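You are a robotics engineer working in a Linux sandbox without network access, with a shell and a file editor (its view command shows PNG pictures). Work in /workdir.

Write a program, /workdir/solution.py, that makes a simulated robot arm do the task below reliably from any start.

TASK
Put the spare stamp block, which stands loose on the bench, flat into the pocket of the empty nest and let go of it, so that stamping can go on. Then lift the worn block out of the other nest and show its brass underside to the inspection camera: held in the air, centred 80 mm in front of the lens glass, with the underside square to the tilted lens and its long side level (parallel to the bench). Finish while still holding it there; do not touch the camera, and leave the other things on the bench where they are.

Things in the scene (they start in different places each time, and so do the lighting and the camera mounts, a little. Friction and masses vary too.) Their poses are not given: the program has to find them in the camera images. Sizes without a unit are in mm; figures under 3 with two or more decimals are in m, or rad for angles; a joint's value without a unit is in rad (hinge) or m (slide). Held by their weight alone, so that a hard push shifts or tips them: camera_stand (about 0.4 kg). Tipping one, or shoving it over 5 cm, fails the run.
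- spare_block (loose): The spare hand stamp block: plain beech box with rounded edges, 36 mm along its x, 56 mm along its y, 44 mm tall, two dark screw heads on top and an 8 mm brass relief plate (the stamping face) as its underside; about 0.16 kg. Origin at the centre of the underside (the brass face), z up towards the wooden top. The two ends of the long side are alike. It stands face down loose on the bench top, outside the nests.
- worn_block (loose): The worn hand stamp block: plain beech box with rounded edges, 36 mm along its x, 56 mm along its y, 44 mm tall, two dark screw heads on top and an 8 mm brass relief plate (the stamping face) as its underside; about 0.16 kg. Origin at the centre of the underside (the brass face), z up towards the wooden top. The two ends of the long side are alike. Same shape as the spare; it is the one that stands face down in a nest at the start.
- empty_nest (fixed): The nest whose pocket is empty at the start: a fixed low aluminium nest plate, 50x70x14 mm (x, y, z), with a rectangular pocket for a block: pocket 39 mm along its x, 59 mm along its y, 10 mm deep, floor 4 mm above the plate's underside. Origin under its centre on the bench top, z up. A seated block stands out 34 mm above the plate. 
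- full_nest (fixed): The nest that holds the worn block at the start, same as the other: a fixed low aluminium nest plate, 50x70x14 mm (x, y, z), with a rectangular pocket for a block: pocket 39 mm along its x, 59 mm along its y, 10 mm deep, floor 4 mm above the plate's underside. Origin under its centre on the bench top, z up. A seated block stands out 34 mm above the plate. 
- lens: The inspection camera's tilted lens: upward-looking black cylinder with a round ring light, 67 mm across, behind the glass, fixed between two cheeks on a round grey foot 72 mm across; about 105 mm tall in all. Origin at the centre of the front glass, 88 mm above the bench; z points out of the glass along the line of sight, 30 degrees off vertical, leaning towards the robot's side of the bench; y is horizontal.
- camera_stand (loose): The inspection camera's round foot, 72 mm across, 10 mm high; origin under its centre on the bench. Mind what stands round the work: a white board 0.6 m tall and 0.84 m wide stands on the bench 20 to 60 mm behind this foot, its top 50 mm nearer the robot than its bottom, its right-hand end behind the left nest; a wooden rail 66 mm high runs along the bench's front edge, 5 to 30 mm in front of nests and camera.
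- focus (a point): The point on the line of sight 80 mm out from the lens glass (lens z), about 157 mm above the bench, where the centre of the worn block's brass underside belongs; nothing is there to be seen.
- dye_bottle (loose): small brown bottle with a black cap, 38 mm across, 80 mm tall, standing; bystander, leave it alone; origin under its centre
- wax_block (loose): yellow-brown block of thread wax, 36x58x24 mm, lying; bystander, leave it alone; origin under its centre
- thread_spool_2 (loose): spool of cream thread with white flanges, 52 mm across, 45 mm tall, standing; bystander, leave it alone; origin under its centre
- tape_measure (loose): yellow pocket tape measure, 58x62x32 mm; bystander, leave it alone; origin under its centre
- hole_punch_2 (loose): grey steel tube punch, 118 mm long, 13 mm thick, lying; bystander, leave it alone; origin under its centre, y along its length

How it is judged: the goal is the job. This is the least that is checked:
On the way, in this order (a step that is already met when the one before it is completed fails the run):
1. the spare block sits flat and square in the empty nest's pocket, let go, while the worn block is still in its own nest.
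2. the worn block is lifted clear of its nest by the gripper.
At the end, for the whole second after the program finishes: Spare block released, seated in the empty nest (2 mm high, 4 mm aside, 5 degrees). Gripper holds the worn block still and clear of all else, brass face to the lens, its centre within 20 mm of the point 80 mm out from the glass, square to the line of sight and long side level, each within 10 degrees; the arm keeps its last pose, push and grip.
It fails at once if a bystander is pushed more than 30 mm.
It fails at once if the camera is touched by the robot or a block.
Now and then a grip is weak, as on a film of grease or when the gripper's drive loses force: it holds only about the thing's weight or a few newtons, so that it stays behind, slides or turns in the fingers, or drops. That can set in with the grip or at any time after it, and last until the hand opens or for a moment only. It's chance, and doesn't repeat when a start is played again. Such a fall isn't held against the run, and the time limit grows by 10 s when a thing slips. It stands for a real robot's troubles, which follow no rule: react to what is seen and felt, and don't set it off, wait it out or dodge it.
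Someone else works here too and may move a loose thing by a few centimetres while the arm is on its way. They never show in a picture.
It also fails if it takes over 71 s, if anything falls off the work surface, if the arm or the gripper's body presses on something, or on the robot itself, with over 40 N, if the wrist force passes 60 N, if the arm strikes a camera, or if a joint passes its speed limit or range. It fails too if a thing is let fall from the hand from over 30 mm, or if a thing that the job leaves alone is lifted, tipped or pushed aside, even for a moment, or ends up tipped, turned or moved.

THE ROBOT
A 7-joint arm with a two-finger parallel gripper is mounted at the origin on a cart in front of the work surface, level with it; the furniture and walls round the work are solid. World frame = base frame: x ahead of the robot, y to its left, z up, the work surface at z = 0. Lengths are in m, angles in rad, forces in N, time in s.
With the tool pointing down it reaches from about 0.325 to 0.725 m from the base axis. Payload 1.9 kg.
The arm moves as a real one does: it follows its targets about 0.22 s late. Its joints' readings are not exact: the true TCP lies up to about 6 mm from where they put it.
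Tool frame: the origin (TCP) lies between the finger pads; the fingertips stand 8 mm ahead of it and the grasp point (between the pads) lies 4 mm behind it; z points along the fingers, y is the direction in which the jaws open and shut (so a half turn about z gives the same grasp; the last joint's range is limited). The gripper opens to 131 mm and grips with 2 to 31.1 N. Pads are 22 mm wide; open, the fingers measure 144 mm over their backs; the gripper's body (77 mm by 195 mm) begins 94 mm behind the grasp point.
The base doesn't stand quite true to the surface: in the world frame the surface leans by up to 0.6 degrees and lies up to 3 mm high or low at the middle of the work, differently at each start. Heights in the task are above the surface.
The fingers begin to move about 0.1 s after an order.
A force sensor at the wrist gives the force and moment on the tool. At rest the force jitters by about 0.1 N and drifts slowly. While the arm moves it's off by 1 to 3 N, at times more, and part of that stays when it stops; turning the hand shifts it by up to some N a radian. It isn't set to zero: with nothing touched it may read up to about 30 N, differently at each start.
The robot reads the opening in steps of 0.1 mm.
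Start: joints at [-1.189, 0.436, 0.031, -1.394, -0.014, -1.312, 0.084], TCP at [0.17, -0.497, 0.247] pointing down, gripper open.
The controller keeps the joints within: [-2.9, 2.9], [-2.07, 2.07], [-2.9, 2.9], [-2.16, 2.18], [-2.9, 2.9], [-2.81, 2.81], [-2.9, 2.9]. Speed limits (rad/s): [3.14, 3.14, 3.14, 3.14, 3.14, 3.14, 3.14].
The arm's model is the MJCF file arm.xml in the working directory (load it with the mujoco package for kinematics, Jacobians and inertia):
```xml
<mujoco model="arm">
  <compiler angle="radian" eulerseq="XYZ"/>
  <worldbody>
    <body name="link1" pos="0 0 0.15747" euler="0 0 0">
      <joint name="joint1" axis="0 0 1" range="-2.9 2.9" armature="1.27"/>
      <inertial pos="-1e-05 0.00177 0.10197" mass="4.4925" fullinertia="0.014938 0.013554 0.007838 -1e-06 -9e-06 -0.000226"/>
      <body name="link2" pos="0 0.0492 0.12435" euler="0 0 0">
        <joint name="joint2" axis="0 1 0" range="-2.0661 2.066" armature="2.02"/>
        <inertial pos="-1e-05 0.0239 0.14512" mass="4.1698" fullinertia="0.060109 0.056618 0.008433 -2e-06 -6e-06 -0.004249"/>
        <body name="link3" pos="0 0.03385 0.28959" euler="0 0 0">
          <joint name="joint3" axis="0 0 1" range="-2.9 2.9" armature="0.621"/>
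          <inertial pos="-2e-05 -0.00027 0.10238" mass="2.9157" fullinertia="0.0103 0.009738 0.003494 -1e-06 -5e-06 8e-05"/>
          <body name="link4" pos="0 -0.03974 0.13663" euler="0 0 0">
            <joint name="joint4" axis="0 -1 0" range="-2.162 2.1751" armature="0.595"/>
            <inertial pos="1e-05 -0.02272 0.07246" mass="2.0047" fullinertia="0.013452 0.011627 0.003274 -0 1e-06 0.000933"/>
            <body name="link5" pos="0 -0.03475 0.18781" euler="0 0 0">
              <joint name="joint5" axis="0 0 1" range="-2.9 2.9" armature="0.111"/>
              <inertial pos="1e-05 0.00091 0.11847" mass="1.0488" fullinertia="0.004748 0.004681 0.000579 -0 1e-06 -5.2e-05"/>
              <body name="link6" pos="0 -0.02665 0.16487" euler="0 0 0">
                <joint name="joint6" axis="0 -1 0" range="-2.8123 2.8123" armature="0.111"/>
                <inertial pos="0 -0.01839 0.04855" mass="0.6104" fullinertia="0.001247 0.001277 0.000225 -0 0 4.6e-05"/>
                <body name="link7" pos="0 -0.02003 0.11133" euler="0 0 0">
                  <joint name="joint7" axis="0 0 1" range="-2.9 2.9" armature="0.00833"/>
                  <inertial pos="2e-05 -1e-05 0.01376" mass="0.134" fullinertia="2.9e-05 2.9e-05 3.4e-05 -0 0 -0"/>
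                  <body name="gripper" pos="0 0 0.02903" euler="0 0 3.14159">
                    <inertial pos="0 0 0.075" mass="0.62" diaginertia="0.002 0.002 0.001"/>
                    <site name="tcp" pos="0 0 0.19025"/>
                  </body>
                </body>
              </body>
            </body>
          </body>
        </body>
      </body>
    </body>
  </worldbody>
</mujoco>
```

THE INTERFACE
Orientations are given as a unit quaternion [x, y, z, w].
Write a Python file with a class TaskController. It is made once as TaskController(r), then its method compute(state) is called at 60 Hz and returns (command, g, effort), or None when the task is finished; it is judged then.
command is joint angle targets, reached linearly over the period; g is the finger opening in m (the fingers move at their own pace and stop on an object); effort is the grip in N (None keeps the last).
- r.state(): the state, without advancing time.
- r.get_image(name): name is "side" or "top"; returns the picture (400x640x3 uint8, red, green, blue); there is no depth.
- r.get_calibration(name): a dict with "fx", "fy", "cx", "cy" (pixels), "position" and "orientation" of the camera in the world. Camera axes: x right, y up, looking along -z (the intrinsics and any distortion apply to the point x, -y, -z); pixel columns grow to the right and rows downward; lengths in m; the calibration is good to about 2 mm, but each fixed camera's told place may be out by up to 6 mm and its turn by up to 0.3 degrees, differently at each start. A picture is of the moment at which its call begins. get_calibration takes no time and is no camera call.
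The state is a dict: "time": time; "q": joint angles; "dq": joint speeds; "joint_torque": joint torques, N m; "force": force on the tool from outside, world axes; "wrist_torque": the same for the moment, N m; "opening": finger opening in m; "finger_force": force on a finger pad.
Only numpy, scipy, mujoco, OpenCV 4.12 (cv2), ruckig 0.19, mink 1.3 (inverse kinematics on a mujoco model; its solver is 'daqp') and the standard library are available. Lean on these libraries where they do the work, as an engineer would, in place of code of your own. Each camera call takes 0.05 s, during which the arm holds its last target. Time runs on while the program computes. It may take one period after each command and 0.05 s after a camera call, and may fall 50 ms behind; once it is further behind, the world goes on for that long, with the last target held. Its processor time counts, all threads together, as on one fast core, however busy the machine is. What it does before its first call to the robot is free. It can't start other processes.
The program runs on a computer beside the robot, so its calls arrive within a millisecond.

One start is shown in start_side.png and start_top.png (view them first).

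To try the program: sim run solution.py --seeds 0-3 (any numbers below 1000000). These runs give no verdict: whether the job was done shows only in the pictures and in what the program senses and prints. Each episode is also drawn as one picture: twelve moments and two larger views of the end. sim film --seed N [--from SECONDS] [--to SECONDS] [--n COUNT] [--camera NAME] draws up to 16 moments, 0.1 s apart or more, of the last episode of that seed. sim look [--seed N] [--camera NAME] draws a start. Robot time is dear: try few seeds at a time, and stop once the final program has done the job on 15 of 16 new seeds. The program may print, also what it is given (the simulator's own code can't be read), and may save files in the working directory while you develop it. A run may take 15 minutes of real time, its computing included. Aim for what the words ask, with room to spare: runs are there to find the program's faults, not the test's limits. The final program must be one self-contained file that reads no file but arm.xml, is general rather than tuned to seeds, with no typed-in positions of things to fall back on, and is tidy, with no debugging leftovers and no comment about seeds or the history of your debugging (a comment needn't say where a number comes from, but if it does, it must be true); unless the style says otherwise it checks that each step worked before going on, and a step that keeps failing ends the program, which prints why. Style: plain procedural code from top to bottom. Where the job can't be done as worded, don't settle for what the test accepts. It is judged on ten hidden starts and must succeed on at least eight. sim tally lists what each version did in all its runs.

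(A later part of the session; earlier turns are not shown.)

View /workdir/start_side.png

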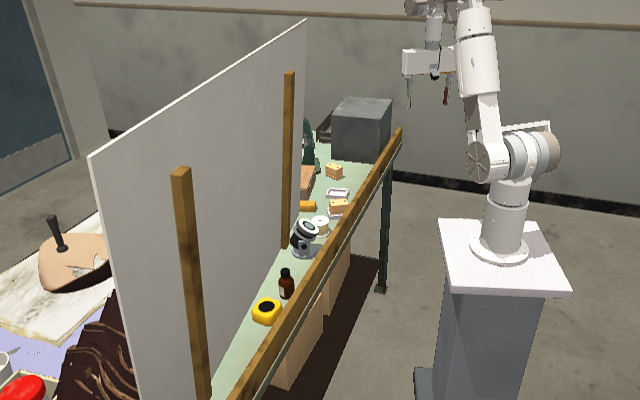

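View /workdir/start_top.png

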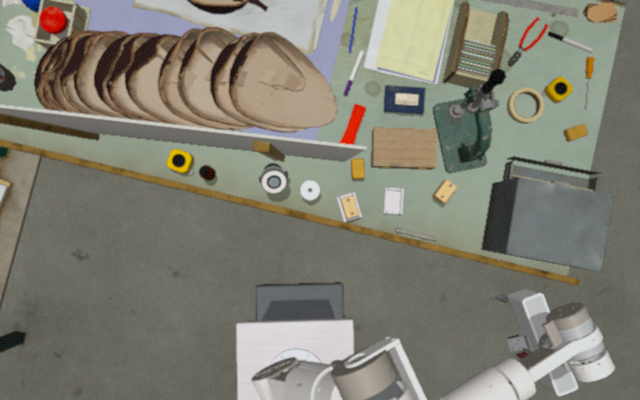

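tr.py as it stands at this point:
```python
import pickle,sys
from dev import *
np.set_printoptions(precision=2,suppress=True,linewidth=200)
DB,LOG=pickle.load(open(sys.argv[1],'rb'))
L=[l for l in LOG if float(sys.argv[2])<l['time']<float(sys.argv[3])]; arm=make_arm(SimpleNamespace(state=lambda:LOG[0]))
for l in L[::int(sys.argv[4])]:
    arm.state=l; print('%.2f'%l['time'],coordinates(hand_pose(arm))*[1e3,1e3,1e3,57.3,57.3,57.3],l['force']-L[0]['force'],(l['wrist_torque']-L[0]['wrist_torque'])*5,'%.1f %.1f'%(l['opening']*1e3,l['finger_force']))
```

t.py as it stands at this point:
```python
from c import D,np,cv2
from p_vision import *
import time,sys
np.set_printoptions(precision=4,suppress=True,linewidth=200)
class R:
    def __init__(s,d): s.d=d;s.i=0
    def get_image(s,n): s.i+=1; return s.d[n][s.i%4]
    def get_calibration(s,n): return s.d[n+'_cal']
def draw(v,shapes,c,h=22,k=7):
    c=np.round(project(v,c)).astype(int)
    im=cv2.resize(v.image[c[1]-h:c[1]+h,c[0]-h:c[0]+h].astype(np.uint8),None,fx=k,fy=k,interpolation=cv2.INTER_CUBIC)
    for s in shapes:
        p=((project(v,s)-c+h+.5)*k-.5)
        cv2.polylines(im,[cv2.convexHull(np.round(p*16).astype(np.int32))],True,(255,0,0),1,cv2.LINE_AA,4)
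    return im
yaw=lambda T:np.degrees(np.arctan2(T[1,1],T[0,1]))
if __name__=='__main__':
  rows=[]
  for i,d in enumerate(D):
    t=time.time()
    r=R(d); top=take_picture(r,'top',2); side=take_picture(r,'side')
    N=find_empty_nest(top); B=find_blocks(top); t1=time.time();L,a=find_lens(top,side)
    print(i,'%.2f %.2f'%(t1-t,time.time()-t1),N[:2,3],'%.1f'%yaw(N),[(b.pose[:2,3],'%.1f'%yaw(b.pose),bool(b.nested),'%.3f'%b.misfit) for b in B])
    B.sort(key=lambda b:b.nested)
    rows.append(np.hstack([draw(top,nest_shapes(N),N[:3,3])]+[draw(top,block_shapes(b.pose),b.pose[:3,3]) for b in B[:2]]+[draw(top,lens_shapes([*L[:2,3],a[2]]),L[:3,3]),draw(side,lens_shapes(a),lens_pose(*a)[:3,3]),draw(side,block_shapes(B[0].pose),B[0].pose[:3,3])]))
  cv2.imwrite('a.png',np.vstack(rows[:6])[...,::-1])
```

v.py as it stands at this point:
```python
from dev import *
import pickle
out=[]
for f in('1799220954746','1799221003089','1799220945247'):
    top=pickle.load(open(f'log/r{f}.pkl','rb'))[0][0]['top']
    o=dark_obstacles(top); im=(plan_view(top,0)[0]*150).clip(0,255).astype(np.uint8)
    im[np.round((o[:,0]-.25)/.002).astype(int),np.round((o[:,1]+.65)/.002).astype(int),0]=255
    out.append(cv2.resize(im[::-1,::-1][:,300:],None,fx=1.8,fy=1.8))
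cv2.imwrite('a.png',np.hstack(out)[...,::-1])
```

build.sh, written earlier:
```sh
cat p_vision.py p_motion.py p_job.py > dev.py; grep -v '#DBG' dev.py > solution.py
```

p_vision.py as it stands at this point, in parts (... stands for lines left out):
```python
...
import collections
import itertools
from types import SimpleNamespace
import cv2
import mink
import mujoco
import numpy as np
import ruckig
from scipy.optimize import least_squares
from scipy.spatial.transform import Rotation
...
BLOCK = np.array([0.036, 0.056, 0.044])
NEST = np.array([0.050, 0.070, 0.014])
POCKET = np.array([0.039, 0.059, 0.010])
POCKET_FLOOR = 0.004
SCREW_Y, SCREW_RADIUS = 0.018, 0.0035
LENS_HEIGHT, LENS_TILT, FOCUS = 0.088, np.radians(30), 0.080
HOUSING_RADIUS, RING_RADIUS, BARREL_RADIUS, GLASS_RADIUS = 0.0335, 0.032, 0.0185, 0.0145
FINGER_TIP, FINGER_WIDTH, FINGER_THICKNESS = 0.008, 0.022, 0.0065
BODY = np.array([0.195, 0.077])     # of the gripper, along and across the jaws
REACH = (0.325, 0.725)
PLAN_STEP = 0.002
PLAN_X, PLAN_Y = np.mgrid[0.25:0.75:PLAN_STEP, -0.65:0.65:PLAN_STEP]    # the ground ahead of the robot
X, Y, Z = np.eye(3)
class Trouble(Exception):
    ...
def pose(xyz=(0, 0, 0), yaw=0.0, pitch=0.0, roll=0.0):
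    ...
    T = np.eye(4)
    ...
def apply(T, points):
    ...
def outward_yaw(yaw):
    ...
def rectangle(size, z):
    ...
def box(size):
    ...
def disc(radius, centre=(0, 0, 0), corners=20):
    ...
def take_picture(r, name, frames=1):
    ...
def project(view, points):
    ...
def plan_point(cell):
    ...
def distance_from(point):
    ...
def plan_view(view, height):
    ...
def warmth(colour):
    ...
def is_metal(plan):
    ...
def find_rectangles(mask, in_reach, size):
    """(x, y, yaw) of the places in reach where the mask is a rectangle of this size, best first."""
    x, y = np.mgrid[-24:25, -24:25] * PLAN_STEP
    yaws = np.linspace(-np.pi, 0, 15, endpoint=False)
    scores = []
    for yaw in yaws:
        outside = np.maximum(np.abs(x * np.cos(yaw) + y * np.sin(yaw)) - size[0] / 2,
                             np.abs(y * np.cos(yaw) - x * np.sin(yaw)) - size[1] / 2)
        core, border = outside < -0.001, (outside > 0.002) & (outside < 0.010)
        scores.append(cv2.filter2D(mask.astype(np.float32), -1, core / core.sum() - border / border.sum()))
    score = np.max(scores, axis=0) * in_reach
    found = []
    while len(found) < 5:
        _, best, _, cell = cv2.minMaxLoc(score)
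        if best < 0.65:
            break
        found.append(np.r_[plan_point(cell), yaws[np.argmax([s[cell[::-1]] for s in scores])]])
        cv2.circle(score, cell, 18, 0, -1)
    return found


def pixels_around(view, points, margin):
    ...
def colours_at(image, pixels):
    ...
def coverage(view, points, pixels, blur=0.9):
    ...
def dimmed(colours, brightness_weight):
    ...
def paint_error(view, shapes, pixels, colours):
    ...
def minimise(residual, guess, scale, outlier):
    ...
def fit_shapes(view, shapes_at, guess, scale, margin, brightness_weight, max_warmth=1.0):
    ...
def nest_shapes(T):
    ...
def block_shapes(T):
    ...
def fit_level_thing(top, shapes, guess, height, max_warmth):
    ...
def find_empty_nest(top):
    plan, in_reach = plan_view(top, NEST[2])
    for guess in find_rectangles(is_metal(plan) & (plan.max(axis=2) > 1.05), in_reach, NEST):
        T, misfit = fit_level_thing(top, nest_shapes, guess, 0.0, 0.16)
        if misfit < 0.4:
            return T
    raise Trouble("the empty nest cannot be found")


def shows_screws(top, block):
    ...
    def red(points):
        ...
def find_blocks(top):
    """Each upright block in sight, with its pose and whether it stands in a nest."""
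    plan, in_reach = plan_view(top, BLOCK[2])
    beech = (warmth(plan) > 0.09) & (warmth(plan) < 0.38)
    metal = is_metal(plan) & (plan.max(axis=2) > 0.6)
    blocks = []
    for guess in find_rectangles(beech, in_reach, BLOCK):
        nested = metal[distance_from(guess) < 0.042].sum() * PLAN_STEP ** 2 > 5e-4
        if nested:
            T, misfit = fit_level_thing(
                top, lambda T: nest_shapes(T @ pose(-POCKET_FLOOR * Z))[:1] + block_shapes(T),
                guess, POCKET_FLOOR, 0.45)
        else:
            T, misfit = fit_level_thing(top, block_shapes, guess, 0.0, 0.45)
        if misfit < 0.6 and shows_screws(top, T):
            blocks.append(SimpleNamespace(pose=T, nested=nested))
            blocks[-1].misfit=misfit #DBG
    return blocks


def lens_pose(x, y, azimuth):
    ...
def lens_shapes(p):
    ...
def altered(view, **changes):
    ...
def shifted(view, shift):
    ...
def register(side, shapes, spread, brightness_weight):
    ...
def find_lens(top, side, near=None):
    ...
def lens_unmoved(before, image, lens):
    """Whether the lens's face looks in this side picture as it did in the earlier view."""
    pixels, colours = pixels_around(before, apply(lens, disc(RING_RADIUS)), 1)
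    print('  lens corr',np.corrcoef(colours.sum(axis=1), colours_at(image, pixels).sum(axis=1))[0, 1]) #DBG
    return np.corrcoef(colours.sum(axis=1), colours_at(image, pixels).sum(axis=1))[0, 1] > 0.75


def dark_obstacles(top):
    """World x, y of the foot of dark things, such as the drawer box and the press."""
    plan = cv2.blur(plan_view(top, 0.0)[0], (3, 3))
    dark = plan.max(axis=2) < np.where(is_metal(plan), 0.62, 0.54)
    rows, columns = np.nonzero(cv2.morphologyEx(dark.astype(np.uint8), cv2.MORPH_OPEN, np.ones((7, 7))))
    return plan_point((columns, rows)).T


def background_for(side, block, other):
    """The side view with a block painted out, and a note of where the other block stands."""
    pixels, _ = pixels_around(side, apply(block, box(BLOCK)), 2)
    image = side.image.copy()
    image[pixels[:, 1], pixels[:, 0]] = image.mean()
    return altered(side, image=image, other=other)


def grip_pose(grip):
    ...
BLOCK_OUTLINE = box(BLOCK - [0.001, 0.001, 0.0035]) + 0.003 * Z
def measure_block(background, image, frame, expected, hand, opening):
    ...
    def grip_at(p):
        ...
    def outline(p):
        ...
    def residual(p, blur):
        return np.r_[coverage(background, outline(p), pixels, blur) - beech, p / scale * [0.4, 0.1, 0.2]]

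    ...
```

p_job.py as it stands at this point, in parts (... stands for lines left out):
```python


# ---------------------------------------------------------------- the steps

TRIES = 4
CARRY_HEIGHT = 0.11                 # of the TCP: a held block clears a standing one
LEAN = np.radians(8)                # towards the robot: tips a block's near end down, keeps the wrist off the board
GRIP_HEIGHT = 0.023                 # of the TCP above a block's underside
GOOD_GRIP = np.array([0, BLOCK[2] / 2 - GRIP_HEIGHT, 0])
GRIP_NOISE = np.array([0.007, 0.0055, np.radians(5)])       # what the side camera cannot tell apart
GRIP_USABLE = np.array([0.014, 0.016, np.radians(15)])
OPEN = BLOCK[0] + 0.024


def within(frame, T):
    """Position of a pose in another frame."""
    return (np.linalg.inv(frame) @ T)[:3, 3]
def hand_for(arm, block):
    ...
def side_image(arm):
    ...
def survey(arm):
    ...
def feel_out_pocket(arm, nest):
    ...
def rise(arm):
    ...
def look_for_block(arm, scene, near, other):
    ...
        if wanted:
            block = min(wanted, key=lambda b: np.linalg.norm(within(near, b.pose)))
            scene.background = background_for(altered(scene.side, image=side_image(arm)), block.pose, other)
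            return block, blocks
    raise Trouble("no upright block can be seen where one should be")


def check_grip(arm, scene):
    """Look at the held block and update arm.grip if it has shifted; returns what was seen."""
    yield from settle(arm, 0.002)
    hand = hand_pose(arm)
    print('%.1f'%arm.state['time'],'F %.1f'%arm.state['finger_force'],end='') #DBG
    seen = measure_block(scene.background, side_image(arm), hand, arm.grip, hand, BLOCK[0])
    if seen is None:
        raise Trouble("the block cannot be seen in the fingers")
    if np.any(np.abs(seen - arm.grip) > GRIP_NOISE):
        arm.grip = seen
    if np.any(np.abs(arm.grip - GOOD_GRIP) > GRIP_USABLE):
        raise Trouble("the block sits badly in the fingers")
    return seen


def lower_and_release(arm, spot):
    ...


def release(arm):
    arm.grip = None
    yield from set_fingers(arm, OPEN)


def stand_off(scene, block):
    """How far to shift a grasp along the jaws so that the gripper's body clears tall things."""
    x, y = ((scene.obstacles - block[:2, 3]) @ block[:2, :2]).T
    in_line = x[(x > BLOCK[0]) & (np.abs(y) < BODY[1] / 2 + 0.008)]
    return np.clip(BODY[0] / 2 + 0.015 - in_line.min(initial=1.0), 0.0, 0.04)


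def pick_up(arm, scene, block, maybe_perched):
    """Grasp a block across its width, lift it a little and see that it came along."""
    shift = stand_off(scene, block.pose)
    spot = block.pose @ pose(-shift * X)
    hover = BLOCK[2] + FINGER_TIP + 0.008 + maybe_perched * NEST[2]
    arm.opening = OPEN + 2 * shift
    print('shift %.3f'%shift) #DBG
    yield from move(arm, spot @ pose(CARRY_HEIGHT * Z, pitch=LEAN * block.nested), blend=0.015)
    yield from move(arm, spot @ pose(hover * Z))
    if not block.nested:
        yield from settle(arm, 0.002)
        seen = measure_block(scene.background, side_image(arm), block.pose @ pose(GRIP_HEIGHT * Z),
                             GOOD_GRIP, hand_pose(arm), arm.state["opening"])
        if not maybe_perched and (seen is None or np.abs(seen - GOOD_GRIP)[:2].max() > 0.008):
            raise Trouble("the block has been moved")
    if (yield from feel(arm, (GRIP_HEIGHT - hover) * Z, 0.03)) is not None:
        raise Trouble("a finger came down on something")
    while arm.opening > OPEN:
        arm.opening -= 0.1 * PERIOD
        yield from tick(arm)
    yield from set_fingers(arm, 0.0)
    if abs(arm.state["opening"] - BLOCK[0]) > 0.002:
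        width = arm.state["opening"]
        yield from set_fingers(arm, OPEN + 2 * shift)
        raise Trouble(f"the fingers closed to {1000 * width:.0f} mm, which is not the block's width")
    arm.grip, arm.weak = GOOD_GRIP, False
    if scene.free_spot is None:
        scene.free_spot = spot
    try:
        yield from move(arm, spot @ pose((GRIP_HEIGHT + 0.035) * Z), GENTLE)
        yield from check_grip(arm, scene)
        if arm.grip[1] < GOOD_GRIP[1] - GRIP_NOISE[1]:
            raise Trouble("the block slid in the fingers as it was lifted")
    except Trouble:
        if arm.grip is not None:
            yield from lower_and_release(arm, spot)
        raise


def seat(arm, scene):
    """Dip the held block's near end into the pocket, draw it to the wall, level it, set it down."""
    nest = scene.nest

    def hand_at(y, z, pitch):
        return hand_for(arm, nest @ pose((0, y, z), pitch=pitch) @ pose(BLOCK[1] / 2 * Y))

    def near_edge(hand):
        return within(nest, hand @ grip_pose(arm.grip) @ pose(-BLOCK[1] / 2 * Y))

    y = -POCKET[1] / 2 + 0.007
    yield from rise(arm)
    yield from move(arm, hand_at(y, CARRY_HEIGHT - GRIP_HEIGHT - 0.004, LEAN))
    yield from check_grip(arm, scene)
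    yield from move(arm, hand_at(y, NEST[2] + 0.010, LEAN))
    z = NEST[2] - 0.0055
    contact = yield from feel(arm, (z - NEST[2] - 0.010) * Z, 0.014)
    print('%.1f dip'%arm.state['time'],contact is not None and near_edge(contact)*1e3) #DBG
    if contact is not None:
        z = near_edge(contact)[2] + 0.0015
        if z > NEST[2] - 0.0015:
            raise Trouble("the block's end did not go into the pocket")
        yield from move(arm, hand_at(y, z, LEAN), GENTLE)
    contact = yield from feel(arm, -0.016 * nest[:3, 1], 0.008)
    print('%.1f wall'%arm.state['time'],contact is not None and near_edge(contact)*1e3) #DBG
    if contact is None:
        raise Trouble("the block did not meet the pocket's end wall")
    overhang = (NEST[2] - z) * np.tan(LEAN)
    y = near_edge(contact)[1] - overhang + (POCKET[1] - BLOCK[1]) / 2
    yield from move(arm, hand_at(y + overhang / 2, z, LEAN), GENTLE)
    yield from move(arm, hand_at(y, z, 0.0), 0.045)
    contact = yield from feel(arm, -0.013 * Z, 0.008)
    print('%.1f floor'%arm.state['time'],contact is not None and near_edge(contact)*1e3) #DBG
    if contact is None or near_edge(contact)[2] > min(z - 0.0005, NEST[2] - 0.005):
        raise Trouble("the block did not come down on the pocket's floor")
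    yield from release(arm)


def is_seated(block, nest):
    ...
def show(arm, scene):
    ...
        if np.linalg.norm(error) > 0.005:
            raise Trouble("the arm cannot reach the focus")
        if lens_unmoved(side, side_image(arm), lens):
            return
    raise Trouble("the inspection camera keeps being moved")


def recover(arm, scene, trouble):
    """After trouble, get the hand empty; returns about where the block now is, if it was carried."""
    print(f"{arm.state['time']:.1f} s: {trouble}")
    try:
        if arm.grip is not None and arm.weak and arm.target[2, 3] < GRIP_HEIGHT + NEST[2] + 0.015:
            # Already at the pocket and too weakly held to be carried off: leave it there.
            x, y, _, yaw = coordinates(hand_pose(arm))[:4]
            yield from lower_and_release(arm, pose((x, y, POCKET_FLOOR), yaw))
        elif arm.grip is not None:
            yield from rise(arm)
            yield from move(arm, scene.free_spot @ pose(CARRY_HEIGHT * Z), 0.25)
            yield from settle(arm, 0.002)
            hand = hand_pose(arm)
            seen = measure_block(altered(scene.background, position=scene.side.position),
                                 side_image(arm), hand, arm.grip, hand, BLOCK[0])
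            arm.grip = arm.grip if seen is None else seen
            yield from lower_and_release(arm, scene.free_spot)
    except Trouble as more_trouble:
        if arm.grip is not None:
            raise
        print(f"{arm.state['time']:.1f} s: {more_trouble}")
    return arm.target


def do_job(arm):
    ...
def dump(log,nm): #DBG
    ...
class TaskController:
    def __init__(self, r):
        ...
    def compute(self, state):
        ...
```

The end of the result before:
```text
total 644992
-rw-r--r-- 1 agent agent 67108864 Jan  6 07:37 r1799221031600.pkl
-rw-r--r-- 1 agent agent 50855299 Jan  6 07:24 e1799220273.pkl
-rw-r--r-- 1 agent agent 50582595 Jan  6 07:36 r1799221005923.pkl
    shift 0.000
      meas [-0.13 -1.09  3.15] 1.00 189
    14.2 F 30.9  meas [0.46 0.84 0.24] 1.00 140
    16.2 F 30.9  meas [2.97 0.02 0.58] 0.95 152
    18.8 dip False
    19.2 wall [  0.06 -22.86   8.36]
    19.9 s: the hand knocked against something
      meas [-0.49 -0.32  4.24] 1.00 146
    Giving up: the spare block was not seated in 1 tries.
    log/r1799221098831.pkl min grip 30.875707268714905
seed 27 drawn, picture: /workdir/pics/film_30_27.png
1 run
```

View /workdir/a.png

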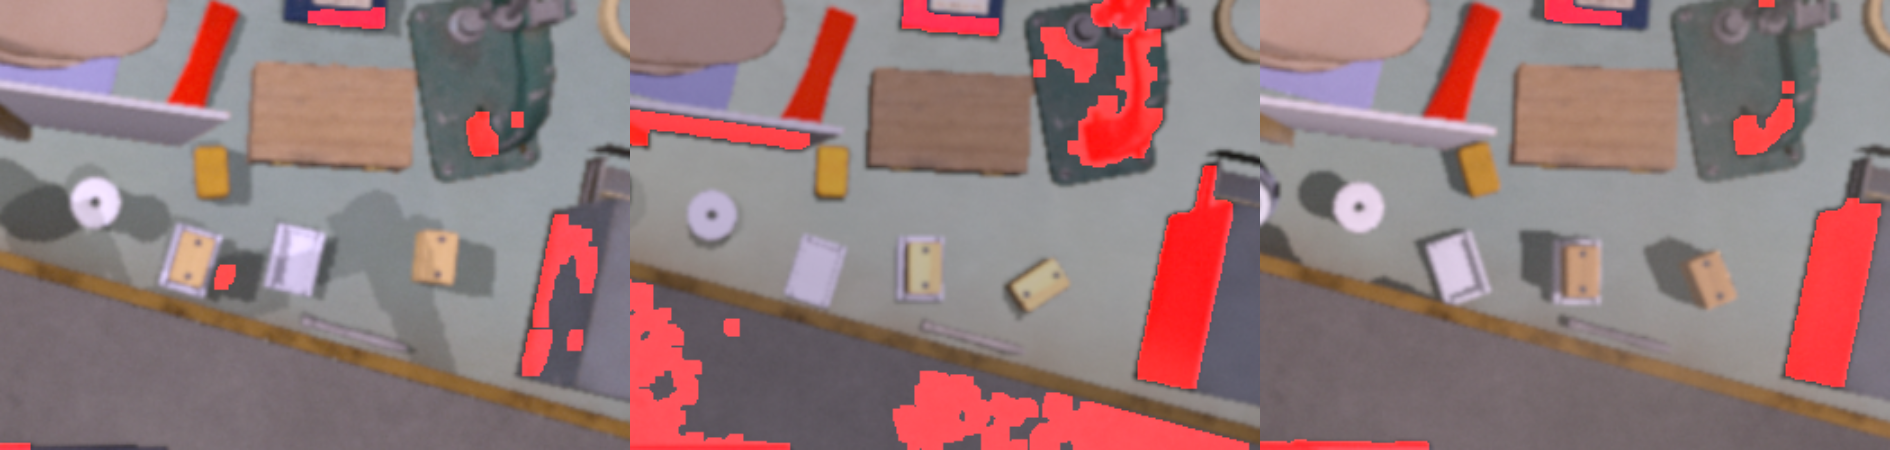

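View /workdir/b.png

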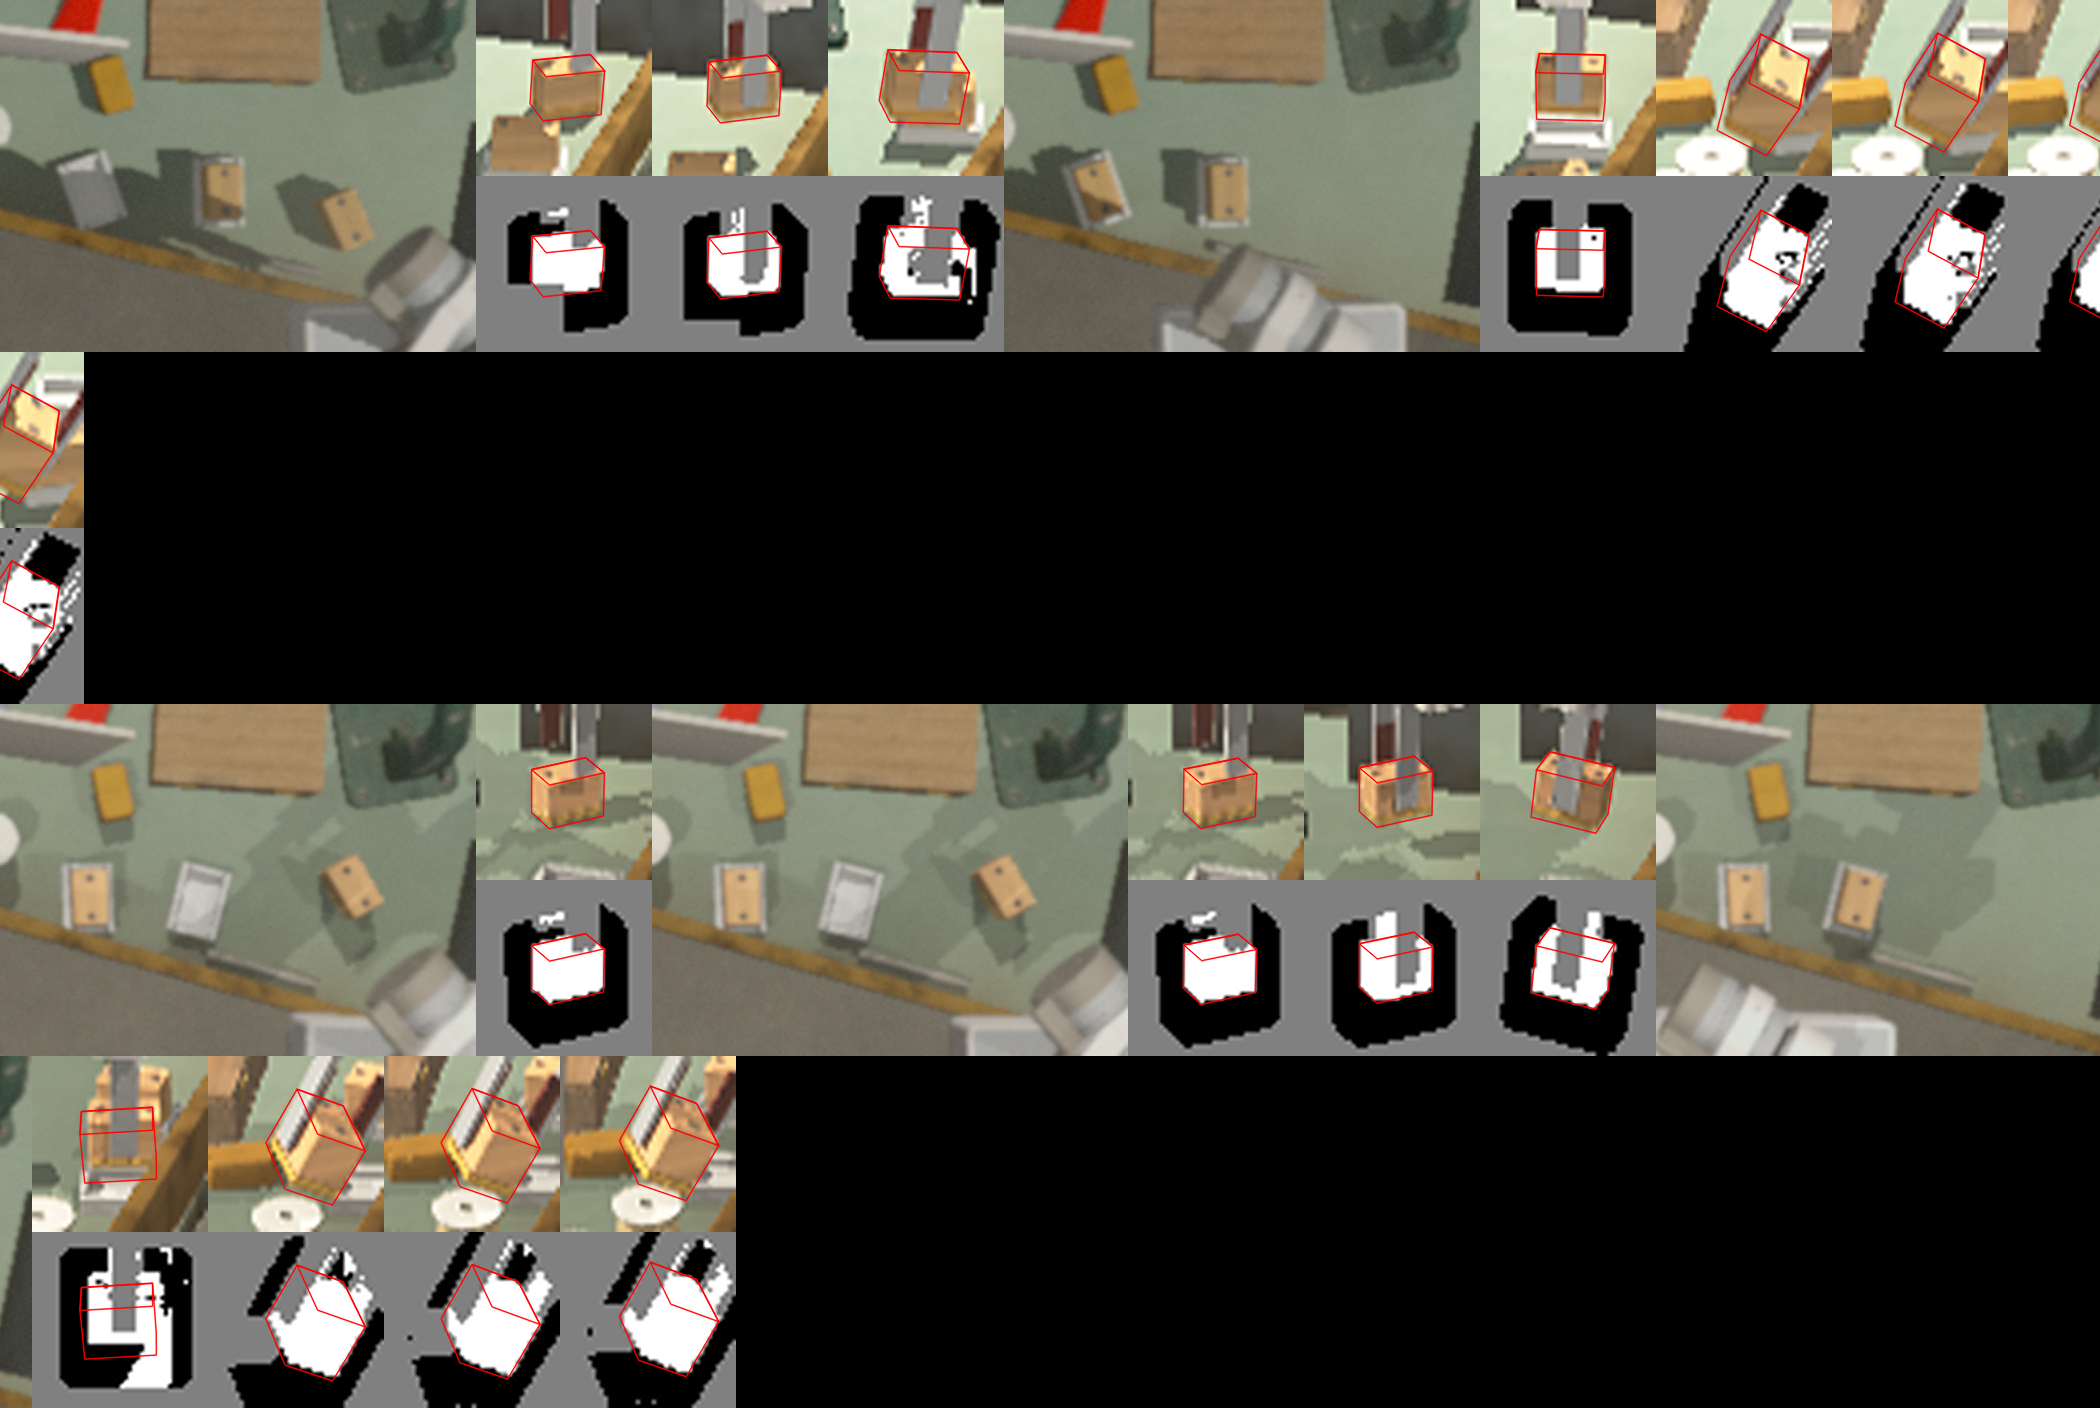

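```bash
cd /workdir; python tr.py log/r1799221098831.pkl 17.2 20.1 4
```

```text
17.22 [ 456.68 -165.85   50.34 -103.5     8.04    0.  ] [0. 0. 0.] [0. 0. 0.] 35.9 30.9
17.28 [ 456.68 -165.84   50.14 -103.5     8.05    0.  ] [ 0.19 -0.07 -0.03] [ 0.02 -0.03  0.03] 35.9 30.9
17.35 [ 456.64 -165.78   49.97 -103.5     8.04    0.01] [-0.03 -0.26  0.11] [ 0.05 -0.    0.03] 35.9 30.9
17.42 [ 456.6  -165.76   49.84 -103.5     8.03    0.01] [ 0.2  -0.11 -0.01] [-0.03  0.01  0.02] 35.9 30.9
17.48 [ 456.62 -165.77   49.62 -103.5     8.04    0.01] [0.1  0.26 0.18] [-0.02 -0.02  0.01] 35.9 30.9
17.55 [ 456.62 -165.75   49.09 -103.5     8.04    0.01] [0.46 0.02 0.12] [ 0.01 -0.01  0.02] 35.9 30.9
17.62 [ 456.5  -165.71   48.31 -103.5     8.02    0.01] [ 0.31 -0.26 -0.12] [-0.    0.04  0.  ] 35.9 30.9
17.68 [ 456.46 -165.7    47.45 -103.5     8.01    0.01] [-0.32 -0.17 -0.2 ] [0.04 0.   0.03] 35.9 30.9
17.75 [ 456.4  -165.77   46.56 -103.51    8.      0.01] [-0.14  0.09 -0.57] [0.02 0.03 0.01] 35.9 30.9
17.82 [ 456.36 -165.81   45.66 -103.51    8.      0.  ] [-0.39 -0.05 -0.29] [ 0.01  0.03 -0.01] 35.9 30.9
17.88 [ 456.35 -165.81   44.74 -103.51    8.      0.  ] [-0.36 -0.2  -0.5 ] [ 0.04  0.02 -0.03] 35.9 30.9
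17.95 [ 456.35 -165.83   43.83 -103.51    8.      0.  ] [-0.36  0.03 -0.51] [-0.02  0.   -0.01] 35.9 30.9
18.02 [ 456.34 -165.84   42.9  -103.52    8.      0.  ] [ 0.13 -0.33 -0.44] [-0.03  0.02  0.01] 35.9 30.9
18.08 [ 456.34 -165.85   41.97 -103.52    8.      0.  ] [ 0.1  -0.51 -0.68] [-0.01  0.02  0.01] 35.9 30.9
18.15 [ 456.33 -165.86   41.04 -103.52    8.      0.  ] [ 0.   -0.4  -0.13] [0.   0.01 0.01] 35.9 30.9
18.22 [ 456.34 -165.86   40.12 -103.52    8.      0.  ] [ 0.12 -0.07 -0.61] [-0.01  0.02  0.01] 35.9 30.9
18.28 [ 456.35 -165.87   39.19 -103.52    8.      0.  ] [ 0.03 -0.34 -0.18] [-0.02 -0.01  0.03] 35.9 30.9
18.35 [ 456.34 -165.87   38.26 -103.52    8.      0.  ] [ 0.08 -0.48 -0.62] [-0.01 -0.02  0.  ] 35.9 30.9
18.42 [ 456.34 -165.87   37.33 -103.52    8.      0.  ] [ 0.18 -0.71 -0.3 ] [ 0.02 -0.03  0.01] 35.9 30.9
18.48 [ 456.34 -165.88   36.39 -103.52    8.     -0.  ] [-0.06 -0.04  0.01] [0.02 0.01 0.  ] 35.9 30.9
18.55 [ 456.31 -165.84   35.48 -103.52    7.99    0.  ] [ 0.24 -0.19 -0.42] [ 0.    0.03 -0.02] 35.9 30.9
18.62 [ 456.23 -165.83   34.79 -103.52    7.98    0.  ] [ 0.53 -0.31 -0.54] [0.03 0.05 0.01] 35.9 30.9
18.68 [ 456.27 -165.84   34.46 -103.52    7.99    0.  ] [-0.03 -0.01 -0.08] [-0.03  0.01  0.  ] 35.9 30.9
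18.75 [ 456.34 -165.86   34.3  -103.52    8.      0.  ] [ 0.19 -0.01 -0.24] [-0.02 -0.02  0.02] 35.9 30.9
18.82 [ 456.36 -165.87   34.22 -103.52    8.01    0.  ] [-0.05 -0.14 -0.31] [ 0.01 -0.01  0.  ] 35.9 30.9
18.88 [ 456.35 -165.86   34.16 -103.52    8.01    0.  ] [-0.08 -0.21 -0.27] [0.01 0.03 0.03] 35.9 30.9
18.95 [ 456.36 -165.86   34.13 -103.52    8.01    0.  ] [ 0.13 -0.09 -0.41] [0.02 0.03 0.01] 35.9 30.9
19.02 [ 456.35 -165.87   34.11 -103.52    8.01   -0.  ] [ 0.01 -0.04 -0.31] [ 0.01 -0.    0.  ] 35.9 30.9
19.08 [ 456.22 -165.85   34.04 -103.51    8.01   -0.  ] [0.09 0.09 0.28] [-0.04 -0.1   0.01] 35.9 30.9
19.15 [ 456.09 -165.85   33.98 -103.51    8.03   -0.01] [-0.09 -0.08  0.83] [-0.04 -0.38  0.01] 35.9 30.9
19.22 [ 455.83 -165.83   33.92 -103.51    8.04   -0.01] [ 0.08 -0.18  0.95] [-0.19 -0.57 -0.  ] 35.9 30.9
19.28 [ 455.06 -165.64   33.83 -103.52    7.99   -0.01] [-0.07  0.16  0.66] [-0.1  -0.28 -0.01] 35.9 30.9
19.35 [ 454.97 -165.62   33.8  -103.52    7.96   -0.01] [-0.36  0.25  1.66] [ 0.1  -0.07  0.04] 35.9 30.9
19.42 [ 455.21 -165.65   33.91 -103.52    7.95   -0.  ] [-0.38  0.27  0.39] [ 0.05  0.14 -0.01] 35.9 30.9
19.48 [ 455.88 -165.82   34.02 -103.52    7.95   -0.  ] [-0.31  0.11 -0.13] [-0.01  0.02  0.02] 35.9 30.9
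19.55 [ 456.18 -165.9    34.09 -103.54    7.78    0.01] [-0.72  0.32  1.45] [0.16 0.22 0.03] 35.9 30.9
19.62 [ 456.55 -166.1    34.23 -103.57    7.44    0.02] [-1.61  0.71  3.55] [0.43 0.58 0.09] 35.9 30.9
19.68 [ 457.09 -166.41   34.42 -103.56    6.99   -0.  ] [-2.8   0.93  6.8 ] [0.69 1.   0.12] 35.9 30.9
19.75 [ 457.57 -166.67   34.64 -103.55    6.44   -0.02] [-3.6   1.73 10.37] [1.13 1.49 0.16] 35.9 30.9
19.82 [ 458.02 -166.91   34.89 -103.55    5.85   -0.03] [-4.47  2.26 13.54] [1.45 1.85 0.2 ] 35.9 30.9
19.88 [ 458.52 -167.17   35.15 -103.55    5.24   -0.04] [-4.8   2.43 15.73] [1.8  2.16 0.22] 35.9 30.9
19.95 [ 459.12 -167.51   35.42 -103.54    4.65   -0.06] [-5.91  3.2  19.08] [2.16 3.02 0.19] 35.9 30.9
20.02 [ 460.31 -168.36   35.54 -103.53    4.94   -0.12] [-3.22  0.95 12.76] [0.69 1.07 0.12] 35.9 30.9
20.08 [ 460.25 -168.33   35.55 -103.55    5.33   -0.13] [-0.14 -0.84  3.44] [-1.15 -0.87 -0.17] 35.9 30.9
```

```bash
cd /workdir; python - <<'E'
s=open('p_vision.py').read()
s=s.replace("is_metal(plan) & (plan.max(axis=2) > 1.05)","is_metal(plan) & (plan.max(axis=2) > 0.6)")
s=s.replace('''    plan = cv2.blur(plan_view(top, 0.0)[0], (3, 3))
    dark = plan.max(axis=2) < np.where(is_metal(plan), 0.62, 0.54)''','''    plan = cv2.blur(plan_view(top, 0.0)[0], (5, 5))
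    not_shadow = is_metal(plan) | (warmth(plan) < -0.07)
    dark = plan.max(axis=2) < np.where(not_shadow, 0.66, 0.45)''').replace("np.ones((7, 7))","np.ones((5, 5))")
s=s.replace('''    pixels, _ = pixels_around(side, apply(block, box(BLOCK)), 2)
''','''    pixels, colours = pixels_around(side, apply(block, box(BLOCK)), 2)
    pixels = pixels[warmth(colours + 1) < 0.46]    # the rail stays
''')
s=s.replace("[0, 1] > 0.75","[0, 1] > 0.7")
s=s.replace("p / scale * [0.4, 0.1, 0.2]]","p / scale * [0.4, 0.1, 0.2 + 0.5 * end_on]]")
s=s.replace('''        if misfit < 0.4:
            return T''','''        print('nest misfit %.2f'%misfit) #DBG
        if misfit < 0.6:
            return T''')
s=s.replace("        cv2.circle(score","        if SCR is not None: SCR.append(round(best,2)) #DBG\n        cv2.circle(score")
open('p_vision.py','w').write(s)

s=open('p_job.py').read()
s=s.replace("TRIES = 4","TRIES = 6").replace("GRIP_HEIGHT = 0.023 ","GRIP_HEIGHT = 0.025 ")
a=s.index("    z = NEST[2] - 0.0055"); b=s.index("    contact = yield from feel(arm, -0.016")
s=s[:a]+'''    contact = yield from feel(arm, -0.026 * Z, 0.013)
    print('%.1f dip'%arm.state['time'],contact is not None and near_edge(contact)*1e3) #DBG
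    if contact is None or near_edge(contact)[2] > NEST[2] - 0.002:
        raise Trouble("the block's end did not go into the pocket")
    z = near_edge(contact)[2] + 0.0025
    yield from move(arm, hand_at(y, z, LEAN), GENTLE)
'''+s[b:]
s=s.replace("min(z - 0.0005, NEST[2] - 0.005)","min(z - 0.001, NEST[2] - 0.004)").replace("feel(arm, -0.013 * Z, 0.008)","feel(arm, -0.014 * Z, 0.008)")
s=s.replace("overhang = (NEST[2] - z) * np.tan(LEAN)","overhang = 0.0045 * np.tan(LEAN)    # the leaning end meets the rim, about 4.5 mm above its edge")
a=s.index("def stand_off"); b=s.index("def pick_up")
s=s[:a]+'''def stand_off(scene, block):
    """How far to shift a grasp towards the nests so that the gripper's body clears tall things."""
    if block.nested:
        return 0.0
    x, y = ((scene.obstacles - block.pose[:2, 3]) @ block.pose[:2, :2]).T
    in_line = x[(x > 0.05) & (np.abs(y) < BODY[1] / 2 + 0.008)]
    needed = BODY[0] / 2 + 0.015 - in_line.min(initial=1.0)
    # The fingers open wider by twice the shift, and the outer one must stay clear of the nests.
    nests = [within(block.pose, T) for T in (scene.nest, scene.worn)]
    room = min([-p[0] - 0.045 for p in nests if p[0] < 0 and abs(p[1]) < 0.06], default=1.0)
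    return max(min(needed, (room - OPEN / 2 - FINGER_THICKNESS) / 2, 0.035), 0.0)


'''+s[b:]
s=s.replace("stand_off(scene, block.pose)","stand_off(scene, block)")
s=s.replace('''def check_grip(arm, scene):
    """Look at the held block and update arm.grip if it has shifted; returns what was seen."""''','''def check_grip(arm, scene, noise=GRIP_NOISE):
    """Look at the held block and update arm.grip where it has shifted; returns what was seen."""''')
s=s.replace('''    if np.any(np.abs(seen - arm.grip) > GRIP_NOISE):
        arm.grip = seen
''','''    arm.grip = np.where(np.abs(seen - arm.grip) > noise, seen, arm.grip)
''')
s=s.replace("GRIP_USABLE =","END_ON_NOISE = np.array([0.007, 0.007, np.radians(8)])\nGRIP_USABLE =")
a=s.index("def show("); b=s.index("def recover(")
s=s[:a]+'''def hold_at(arm, scene, focus):
    """Bring the held block to a pose, making up for any shift in the fingers, and see that it stays."""
    last_seen = None
    for _ in range(4):
        grip = arm.grip
        yield from move(arm, hand_for(arm, focus), 0.2)
        yield from wait(arm, 0.25)
        seen = yield from check_grip(arm, scene, END_ON_NOISE)
        still = last_seen is not None and np.all(np.abs(seen - last_seen) < END_ON_NOISE * [1, 0.3, 0.6])
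        if still and np.array_equal(arm.grip, grip):
            error = within(focus, hand_pose(arm) @ grip_pose(grip))
            print('%.1f final err'%arm.state['time'],error*1e3,arm.state['q']) #DBG
            if np.linalg.norm(error) > 0.005:
                raise Trouble("the arm cannot reach the focus")
            return
        last_seen = seen
    raise Trouble("the block keeps shifting in the fingers")


def show(arm, scene):
    """Find the lens afresh and hold the block's underside at its focus."""
    yield from rise(arm)
    ready = pose(arm.path.target_position[:3], *arm.path.target_position[3:])
    for attempt in range(TRIES):
        yield from move(arm, ready)
        yield from wait(arm, 0.2 * (attempt > 0))
        top, side = take_picture(arm.r, "top"), altered(scene.side, image=side_image(arm))
        lens, side = find_lens(top, side, scene.lens[:2, 3])
        false_alarm = attempt > 0 and np.linalg.norm(within(scene.lens, lens)) < 0.004
        scene.lens = lens
        scene.background.position = side.position
        # Of the two alike half turns, take the one that keeps the last joint off its stop.
        yield from hold_at(arm, scene, lens @ pose(FOCUS * Z, np.pi * (coordinates(lens)[3] > -0.02)))
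        if false_alarm or lens_unmoved(side, side_image(arm), lens):
            return
    raise Trouble("the inspection camera keeps being moved")


'''+s[b:]
open('p_job.py','w').write(s)
E
sh build.sh; rm log/r1799221031600.pkl; cat > v.py <<'E'
import dev,pickle,glob
from dev import *
from t import R,D
np.set_printoptions(precision=1,suppress=True,linewidth=200)
V=[take_picture(R(d),'top',3) for d in D]
for f in sorted(glob.glob('log/r*.pkl')):
    e=[e['top'] for e in pickle.load(open(f,'rb'))[0] if 'top' in e]; V+=[altered(v,image=v.image.astype(np.float32)) for v in e[:2]]
out=[]
for v in V:
    dev.SCR=[]
    try: T=find_empty_nest(v); print('       ',dev.SCR,coordinates(T)[[0,1,3]]*[1e3,1e3,57.3])
    except Trouble as e: print(e,dev.SCR)
for top in V[:12]+V[12::2]:
    o=dark_obstacles(top); im=(plan_view(top,0)[0]*150).clip(0,255).astype(np.uint8)
    im[np.round((o[:,0]-.25)/.002).astype(int),np.round((o[:,1]+.65)/.002).astype(int),0]=255
    out.append(im[::-1,::-1][40:,350:])
cv2.imwrite('a.png',np.vstack([np.hstack(out[i:i+6]) for i in (0,6,12,18)])[...,::-1])
E
python v.py | paste - -
```

View /workdir/a.png

```text
nest misfit 0.04	        [0.94, 0.73, 0.7] [ 469.5 -272.2  -82.3]
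nest misfit 0.12	        [0.97, 0.7, 0.7] [ 452.3 -144.   -94.8]
nest misfit 0.08	        [0.91, 0.71, 0.68] [ 449.2 -174.7 -105. ]
nest misfit 0.06	        [0.97, 0.72, 0.7] [ 452.8 -153.5  -73.3]
nest misfit 0.12	        [0.96, 0.76, 0.71] [ 462.  -274.8 -109.3]
nest misfit 0.08	        [0.98, 0.71, 0.68] [ 476.3 -282.9  -97.9]
nest misfit 0.09	        [0.92, 0.71, 0.71] [ 464.5 -281.2 -101.8]
nest misfit 0.08	        [0.89, 0.71] [ 460.4 -152.7  -78.1]
nest misfit 0.05	        [0.93, 0.71, 0.66] [ 468.1 -287.6  -96.3]
nest misfit 0.08	        [0.9, 0.71, 0.69] [ 452.9 -288.9  -77.7]
nest misfit 0.09	        [0.93, 0.73, 0.69] [ 468.6 -165.5  -74.6]
nest misfit 0.20	        [0.94, 0.71, 0.68, 0.66] [ 441.  -170.6 -110.6]
nest misfit 0.19	        [0.94, 0.71, 0.68] [ 441.1 -170.6 -110.6]
nest misfit 0.20	        [0.93, 0.72, 0.68, 0.66] [ 441.1 -170.6 -110.6]
nest misfit 0.05	        [0.93, 0.71, 0.67] [ 468.1 -287.6  -96.3]
nest misfit 0.06	        [0.93, 0.71, 0.66] [ 468.2 -287.7  -96.3]
nest misfit 0.08	        [0.89, 0.7, 0.7] [ 439.7 -278.5  -81.5]
nest misfit 0.16	        [0.87, 0.7, 0.7] [ 440.3 -278.   -81.8]
nest misfit 0.12	        [0.96, 0.75, 0.71] [ 461.9 -274.8 -109.3]
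nest misfit 0.12	        [0.95, 0.75, 0.7] [ 462.  -274.9 -109.2]
nest misfit 0.06	        [0.96, 0.72, 0.69] [ 452.3 -146.9 -106.7]
nest misfit 0.06	        [0.95, 0.72, 0.69] [ 452.3 -146.9 -106.7]
nest misfit 0.05	        [0.93, 0.71, 0.67] [ 468.1 -287.6  -96.3]
nest misfit 0.05	        [0.93, 0.71, 0.66] [ 468.2 -287.7  -96.3]
nest misfit 0.17	        [0.95, 0.71, 0.67] [ 463.7 -266.3 -106.4]
nest misfit 0.17	        [0.95, 0.72, 0.66] [ 463.7 -266.3 -106.5]
nest misfit 0.34	        [0.95, 0.74, 0.71] [ 449.9 -172.3  -71.5]
nest misfit 0.51	        [0.96, 0.73, 0.69] [ 452.8 -171.1  -73.6]
nest misfit 0.06	        [0.9, 0.71, 0.7] [ 452.  -171.8  -77.9]
nest misfit 0.07	        [0.89, 0.71, 0.7] [ 452.2 -171.7  -77.9]
nest misfit 0.27	        [0.85, 0.71, 0.71] [ 460.7 -276.7 -102.9]
nest misfit 0.24	        [0.85, 0.71, 0.7] [ 459.4 -276.  -102.7]
nest misfit 0.11	        [0.97, 0.71, 0.7, 0.67] [ 448.3 -156.8 -107.7]
nest misfit 0.11	        [0.96, 0.71, 0.71, 0.67] [ 448.3 -156.8 -107.7]
nest misfit 0.06	        [0.95, 0.72, 0.71] [ 459.4 -276.6 -104.6]
nest misfit 0.06	        [0.95, 0.72, 0.71] [ 459.5 -276.6 -104.6]
nest misfit 0.18	        [0.93, 0.7] [ 443.3 -275.4 -103.8]
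nest misfit 0.22	        [0.93, 0.7] [ 444.2 -275.2 -104.1]
nest misfit 0.12	        [0.89, 0.71, 0.68] [ 462.3 -170.6 -103.5]
nest misfit 0.12	        [0.88, 0.72, 0.68] [ 462.3 -170.6 -103.5]
```

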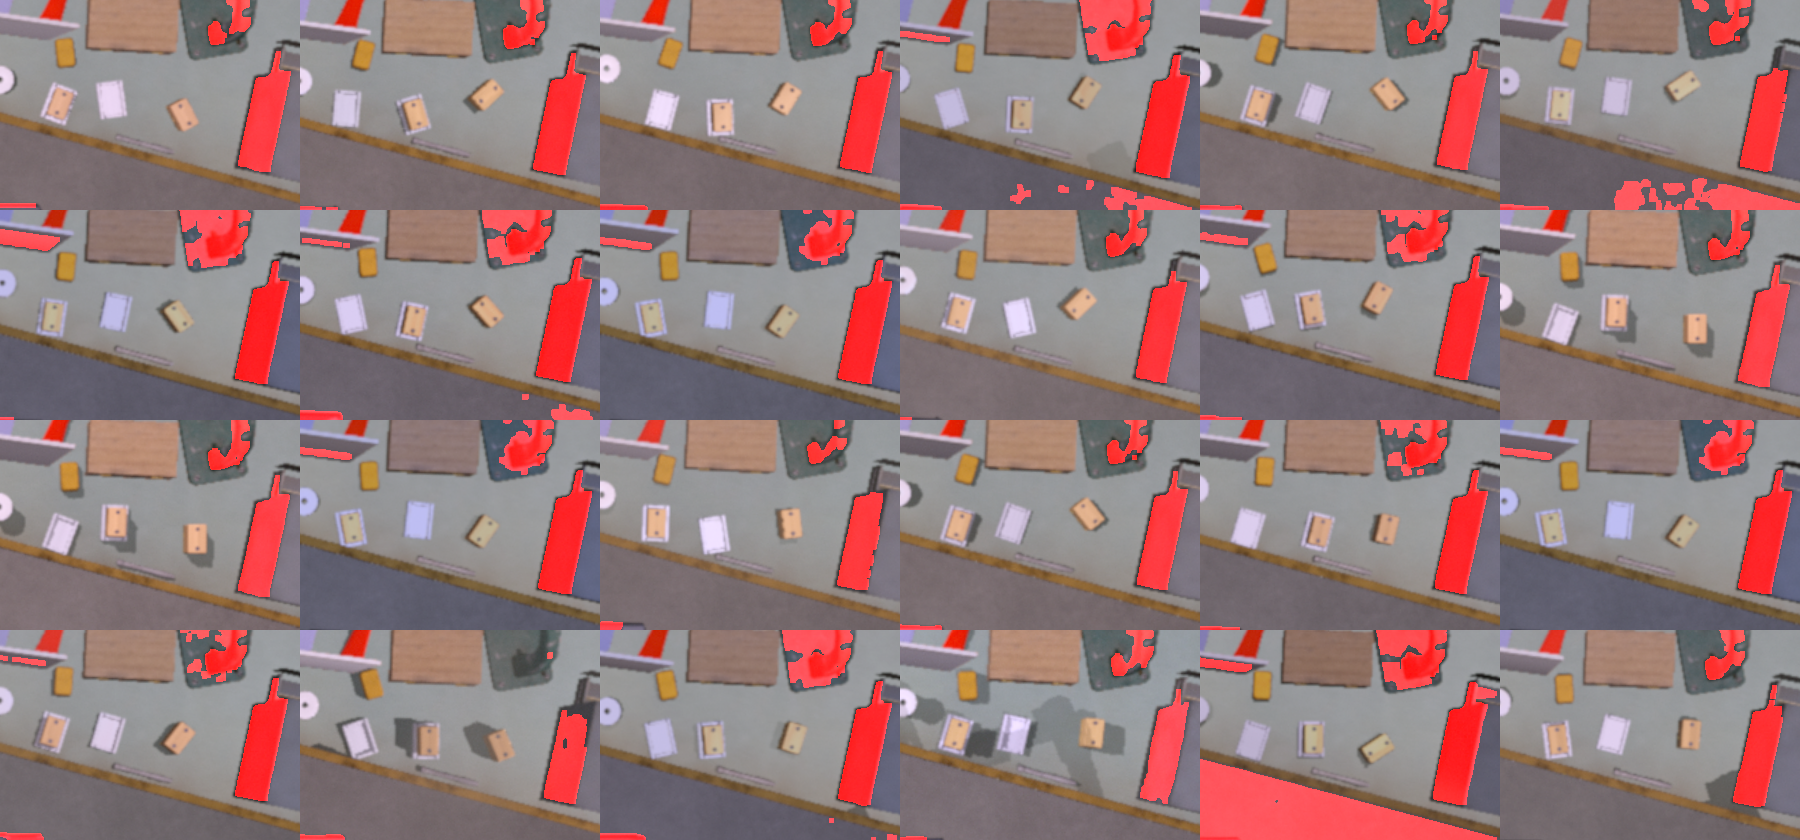

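```bash
cd /workdir; cat > v.py <<'E'
import dev,pickle,glob,io,contextlib
from dev import *
np.set_printoptions(precision=1,suppress=True,linewidth=220)
V=[]
for f in sorted(glob.glob('log/r*.pkl')):
    e=[e['top'] for e in pickle.load(open(f,'rb'))[0] if 'top' in e]; V+=[altered(v,image=v.image.astype(np.float32)) for v in e[:2]]
d0=dev.dimmed
def mag(c,w): return ((c[:,0]+c[:,2]-2*c[:,1])/(c.sum(1)+1)*600)[:,None]
def chroma(k): return lambda c,w:(c-c.mean(1,keepdims=True))*200/(c.mean(1,keepdims=True)+10)+k*c.mean(1,keepdims=True)
def magl(k): return lambda c,w:np.c_[mag(c,w),k*c.mean(1)]
for n,f in(('now',d0),('mag',mag),('magl.1',magl(.1)),('chroma0',chroma(0)),('chroma.06',chroma(.06))):
    dev.dimmed=f
    o=[]
    for v in V:
        with contextlib.redirect_stdout(io.StringIO()):
            try:o.append(coordinates(find_empty_nest(v))[[0,1,3]]*[1e3,1e3,57.3])
            except Trouble:o.append([np.nan]*3)
    o=np.array(o); print(n);print(o[::2,2]); print((o[::2]-o[1::2]).T)
E
python v.py
```

```text
now
[-110.6  -96.3  -81.5 -109.3 -106.7  -96.3 -106.4  -71.5  -77.9 -102.9 -107.7 -104.6 -103.8 -103.5]
[[ 0.  -0.1 -0.6 -0.  -0.  -0.1  0.  -2.9 -0.1  1.3  0.  -0.  -0.9 -0. ]
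 [-0.   0.  -0.5  0.   0.   0.  -0.  -1.1 -0.1 -0.7  0.  -0.  -0.1 -0. ]
 [ 0.   0.   0.3 -0.  -0.  -0.   0.1  2.1  0.1 -0.2 -0.   0.   0.3 -0. ]]
mag
[-110.3  -96.4  -81.6 -109.2 -106.9  -96.4 -106.6  -71.3  -77.9 -102.6 -107.9 -104.6 -103.5 -103.4]
[[ 0.  -0.1  0.  -0.1 -0.1 -0.1  0.1 -0.2 -0.1  0.3 -0.  -0.  -0.  -0. ]
 [-0.1  0.  -0.   0.1  0.1  0.  -0.   0.4 -0.  -0.1 -0.  -0.  -0.   0. ]
 [ 0.3  0.1  0.1 -0.1  0.1 -0.   0.1  0.9 -0.   0.4  0.1 -0.1  0.1 -0.1]]
magl.1
[-110.3  -96.4  -81.6 -109.2 -106.9  -96.4 -106.6  -71.2  -77.9 -102.6 -107.9 -104.6 -103.5 -103.4]
[[ 0.  -0.1 -0.1 -0.1 -0.1 -0.1  0.1 -0.4 -0.1  0.3 -0.  -0.  -0.1 -0. ]
 [-0.1  0.  -0.1  0.1  0.   0.  -0.   0.3 -0.1 -0.2 -0.  -0.  -0.   0. ]
 [ 0.3  0.1  0.2 -0.1  0.1 -0.   0.1  0.9 -0.   0.3  0.1 -0.1  0.1 -0.1]]
chroma0
[-110.3  -96.3  -81.5 -109.1 -106.7  -96.3 -106.5  -71.5  -77.9 -102.6 -107.9 -104.5 -103.4 -103.5]
[[-0.  -0.1 -0.  -0.  -0.  -0.1  0.1 -0.1 -0.1  0.3  0.  -0.   0.  -0.1]
 [-0.   0.  -0.1  0.1  0.   0.   0.   0.6 -0.1 -0.1 -0.  -0.  -0.  -0. ]
 [ 0.1  0.   0.1 -0.   0.  -0.   0.1  0.6 -0.2  0.5 -0.  -0.1  0.  -0.2]]
chroma.06
[-110.4  -96.3  -81.5 -109.1 -106.7  -96.3 -106.5  -71.5  -77.9 -102.8 -107.9 -104.5 -103.5 -103.5]
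[[ 0.  -0.1 -0.1 -0.  -0.  -0.1  0.1 -0.5 -0.1  0.4  0.  -0.  -0.2 -0.1]
 [-0.   0.  -0.1  0.1  0.   0.   0.   0.2 -0.1 -0.1 -0.  -0.  -0.  -0. ]
 [ 0.   0.   0.1 -0.   0.  -0.   0.   0.8 -0.2  0.3 -0.  -0.   0.1 -0.2]]
```

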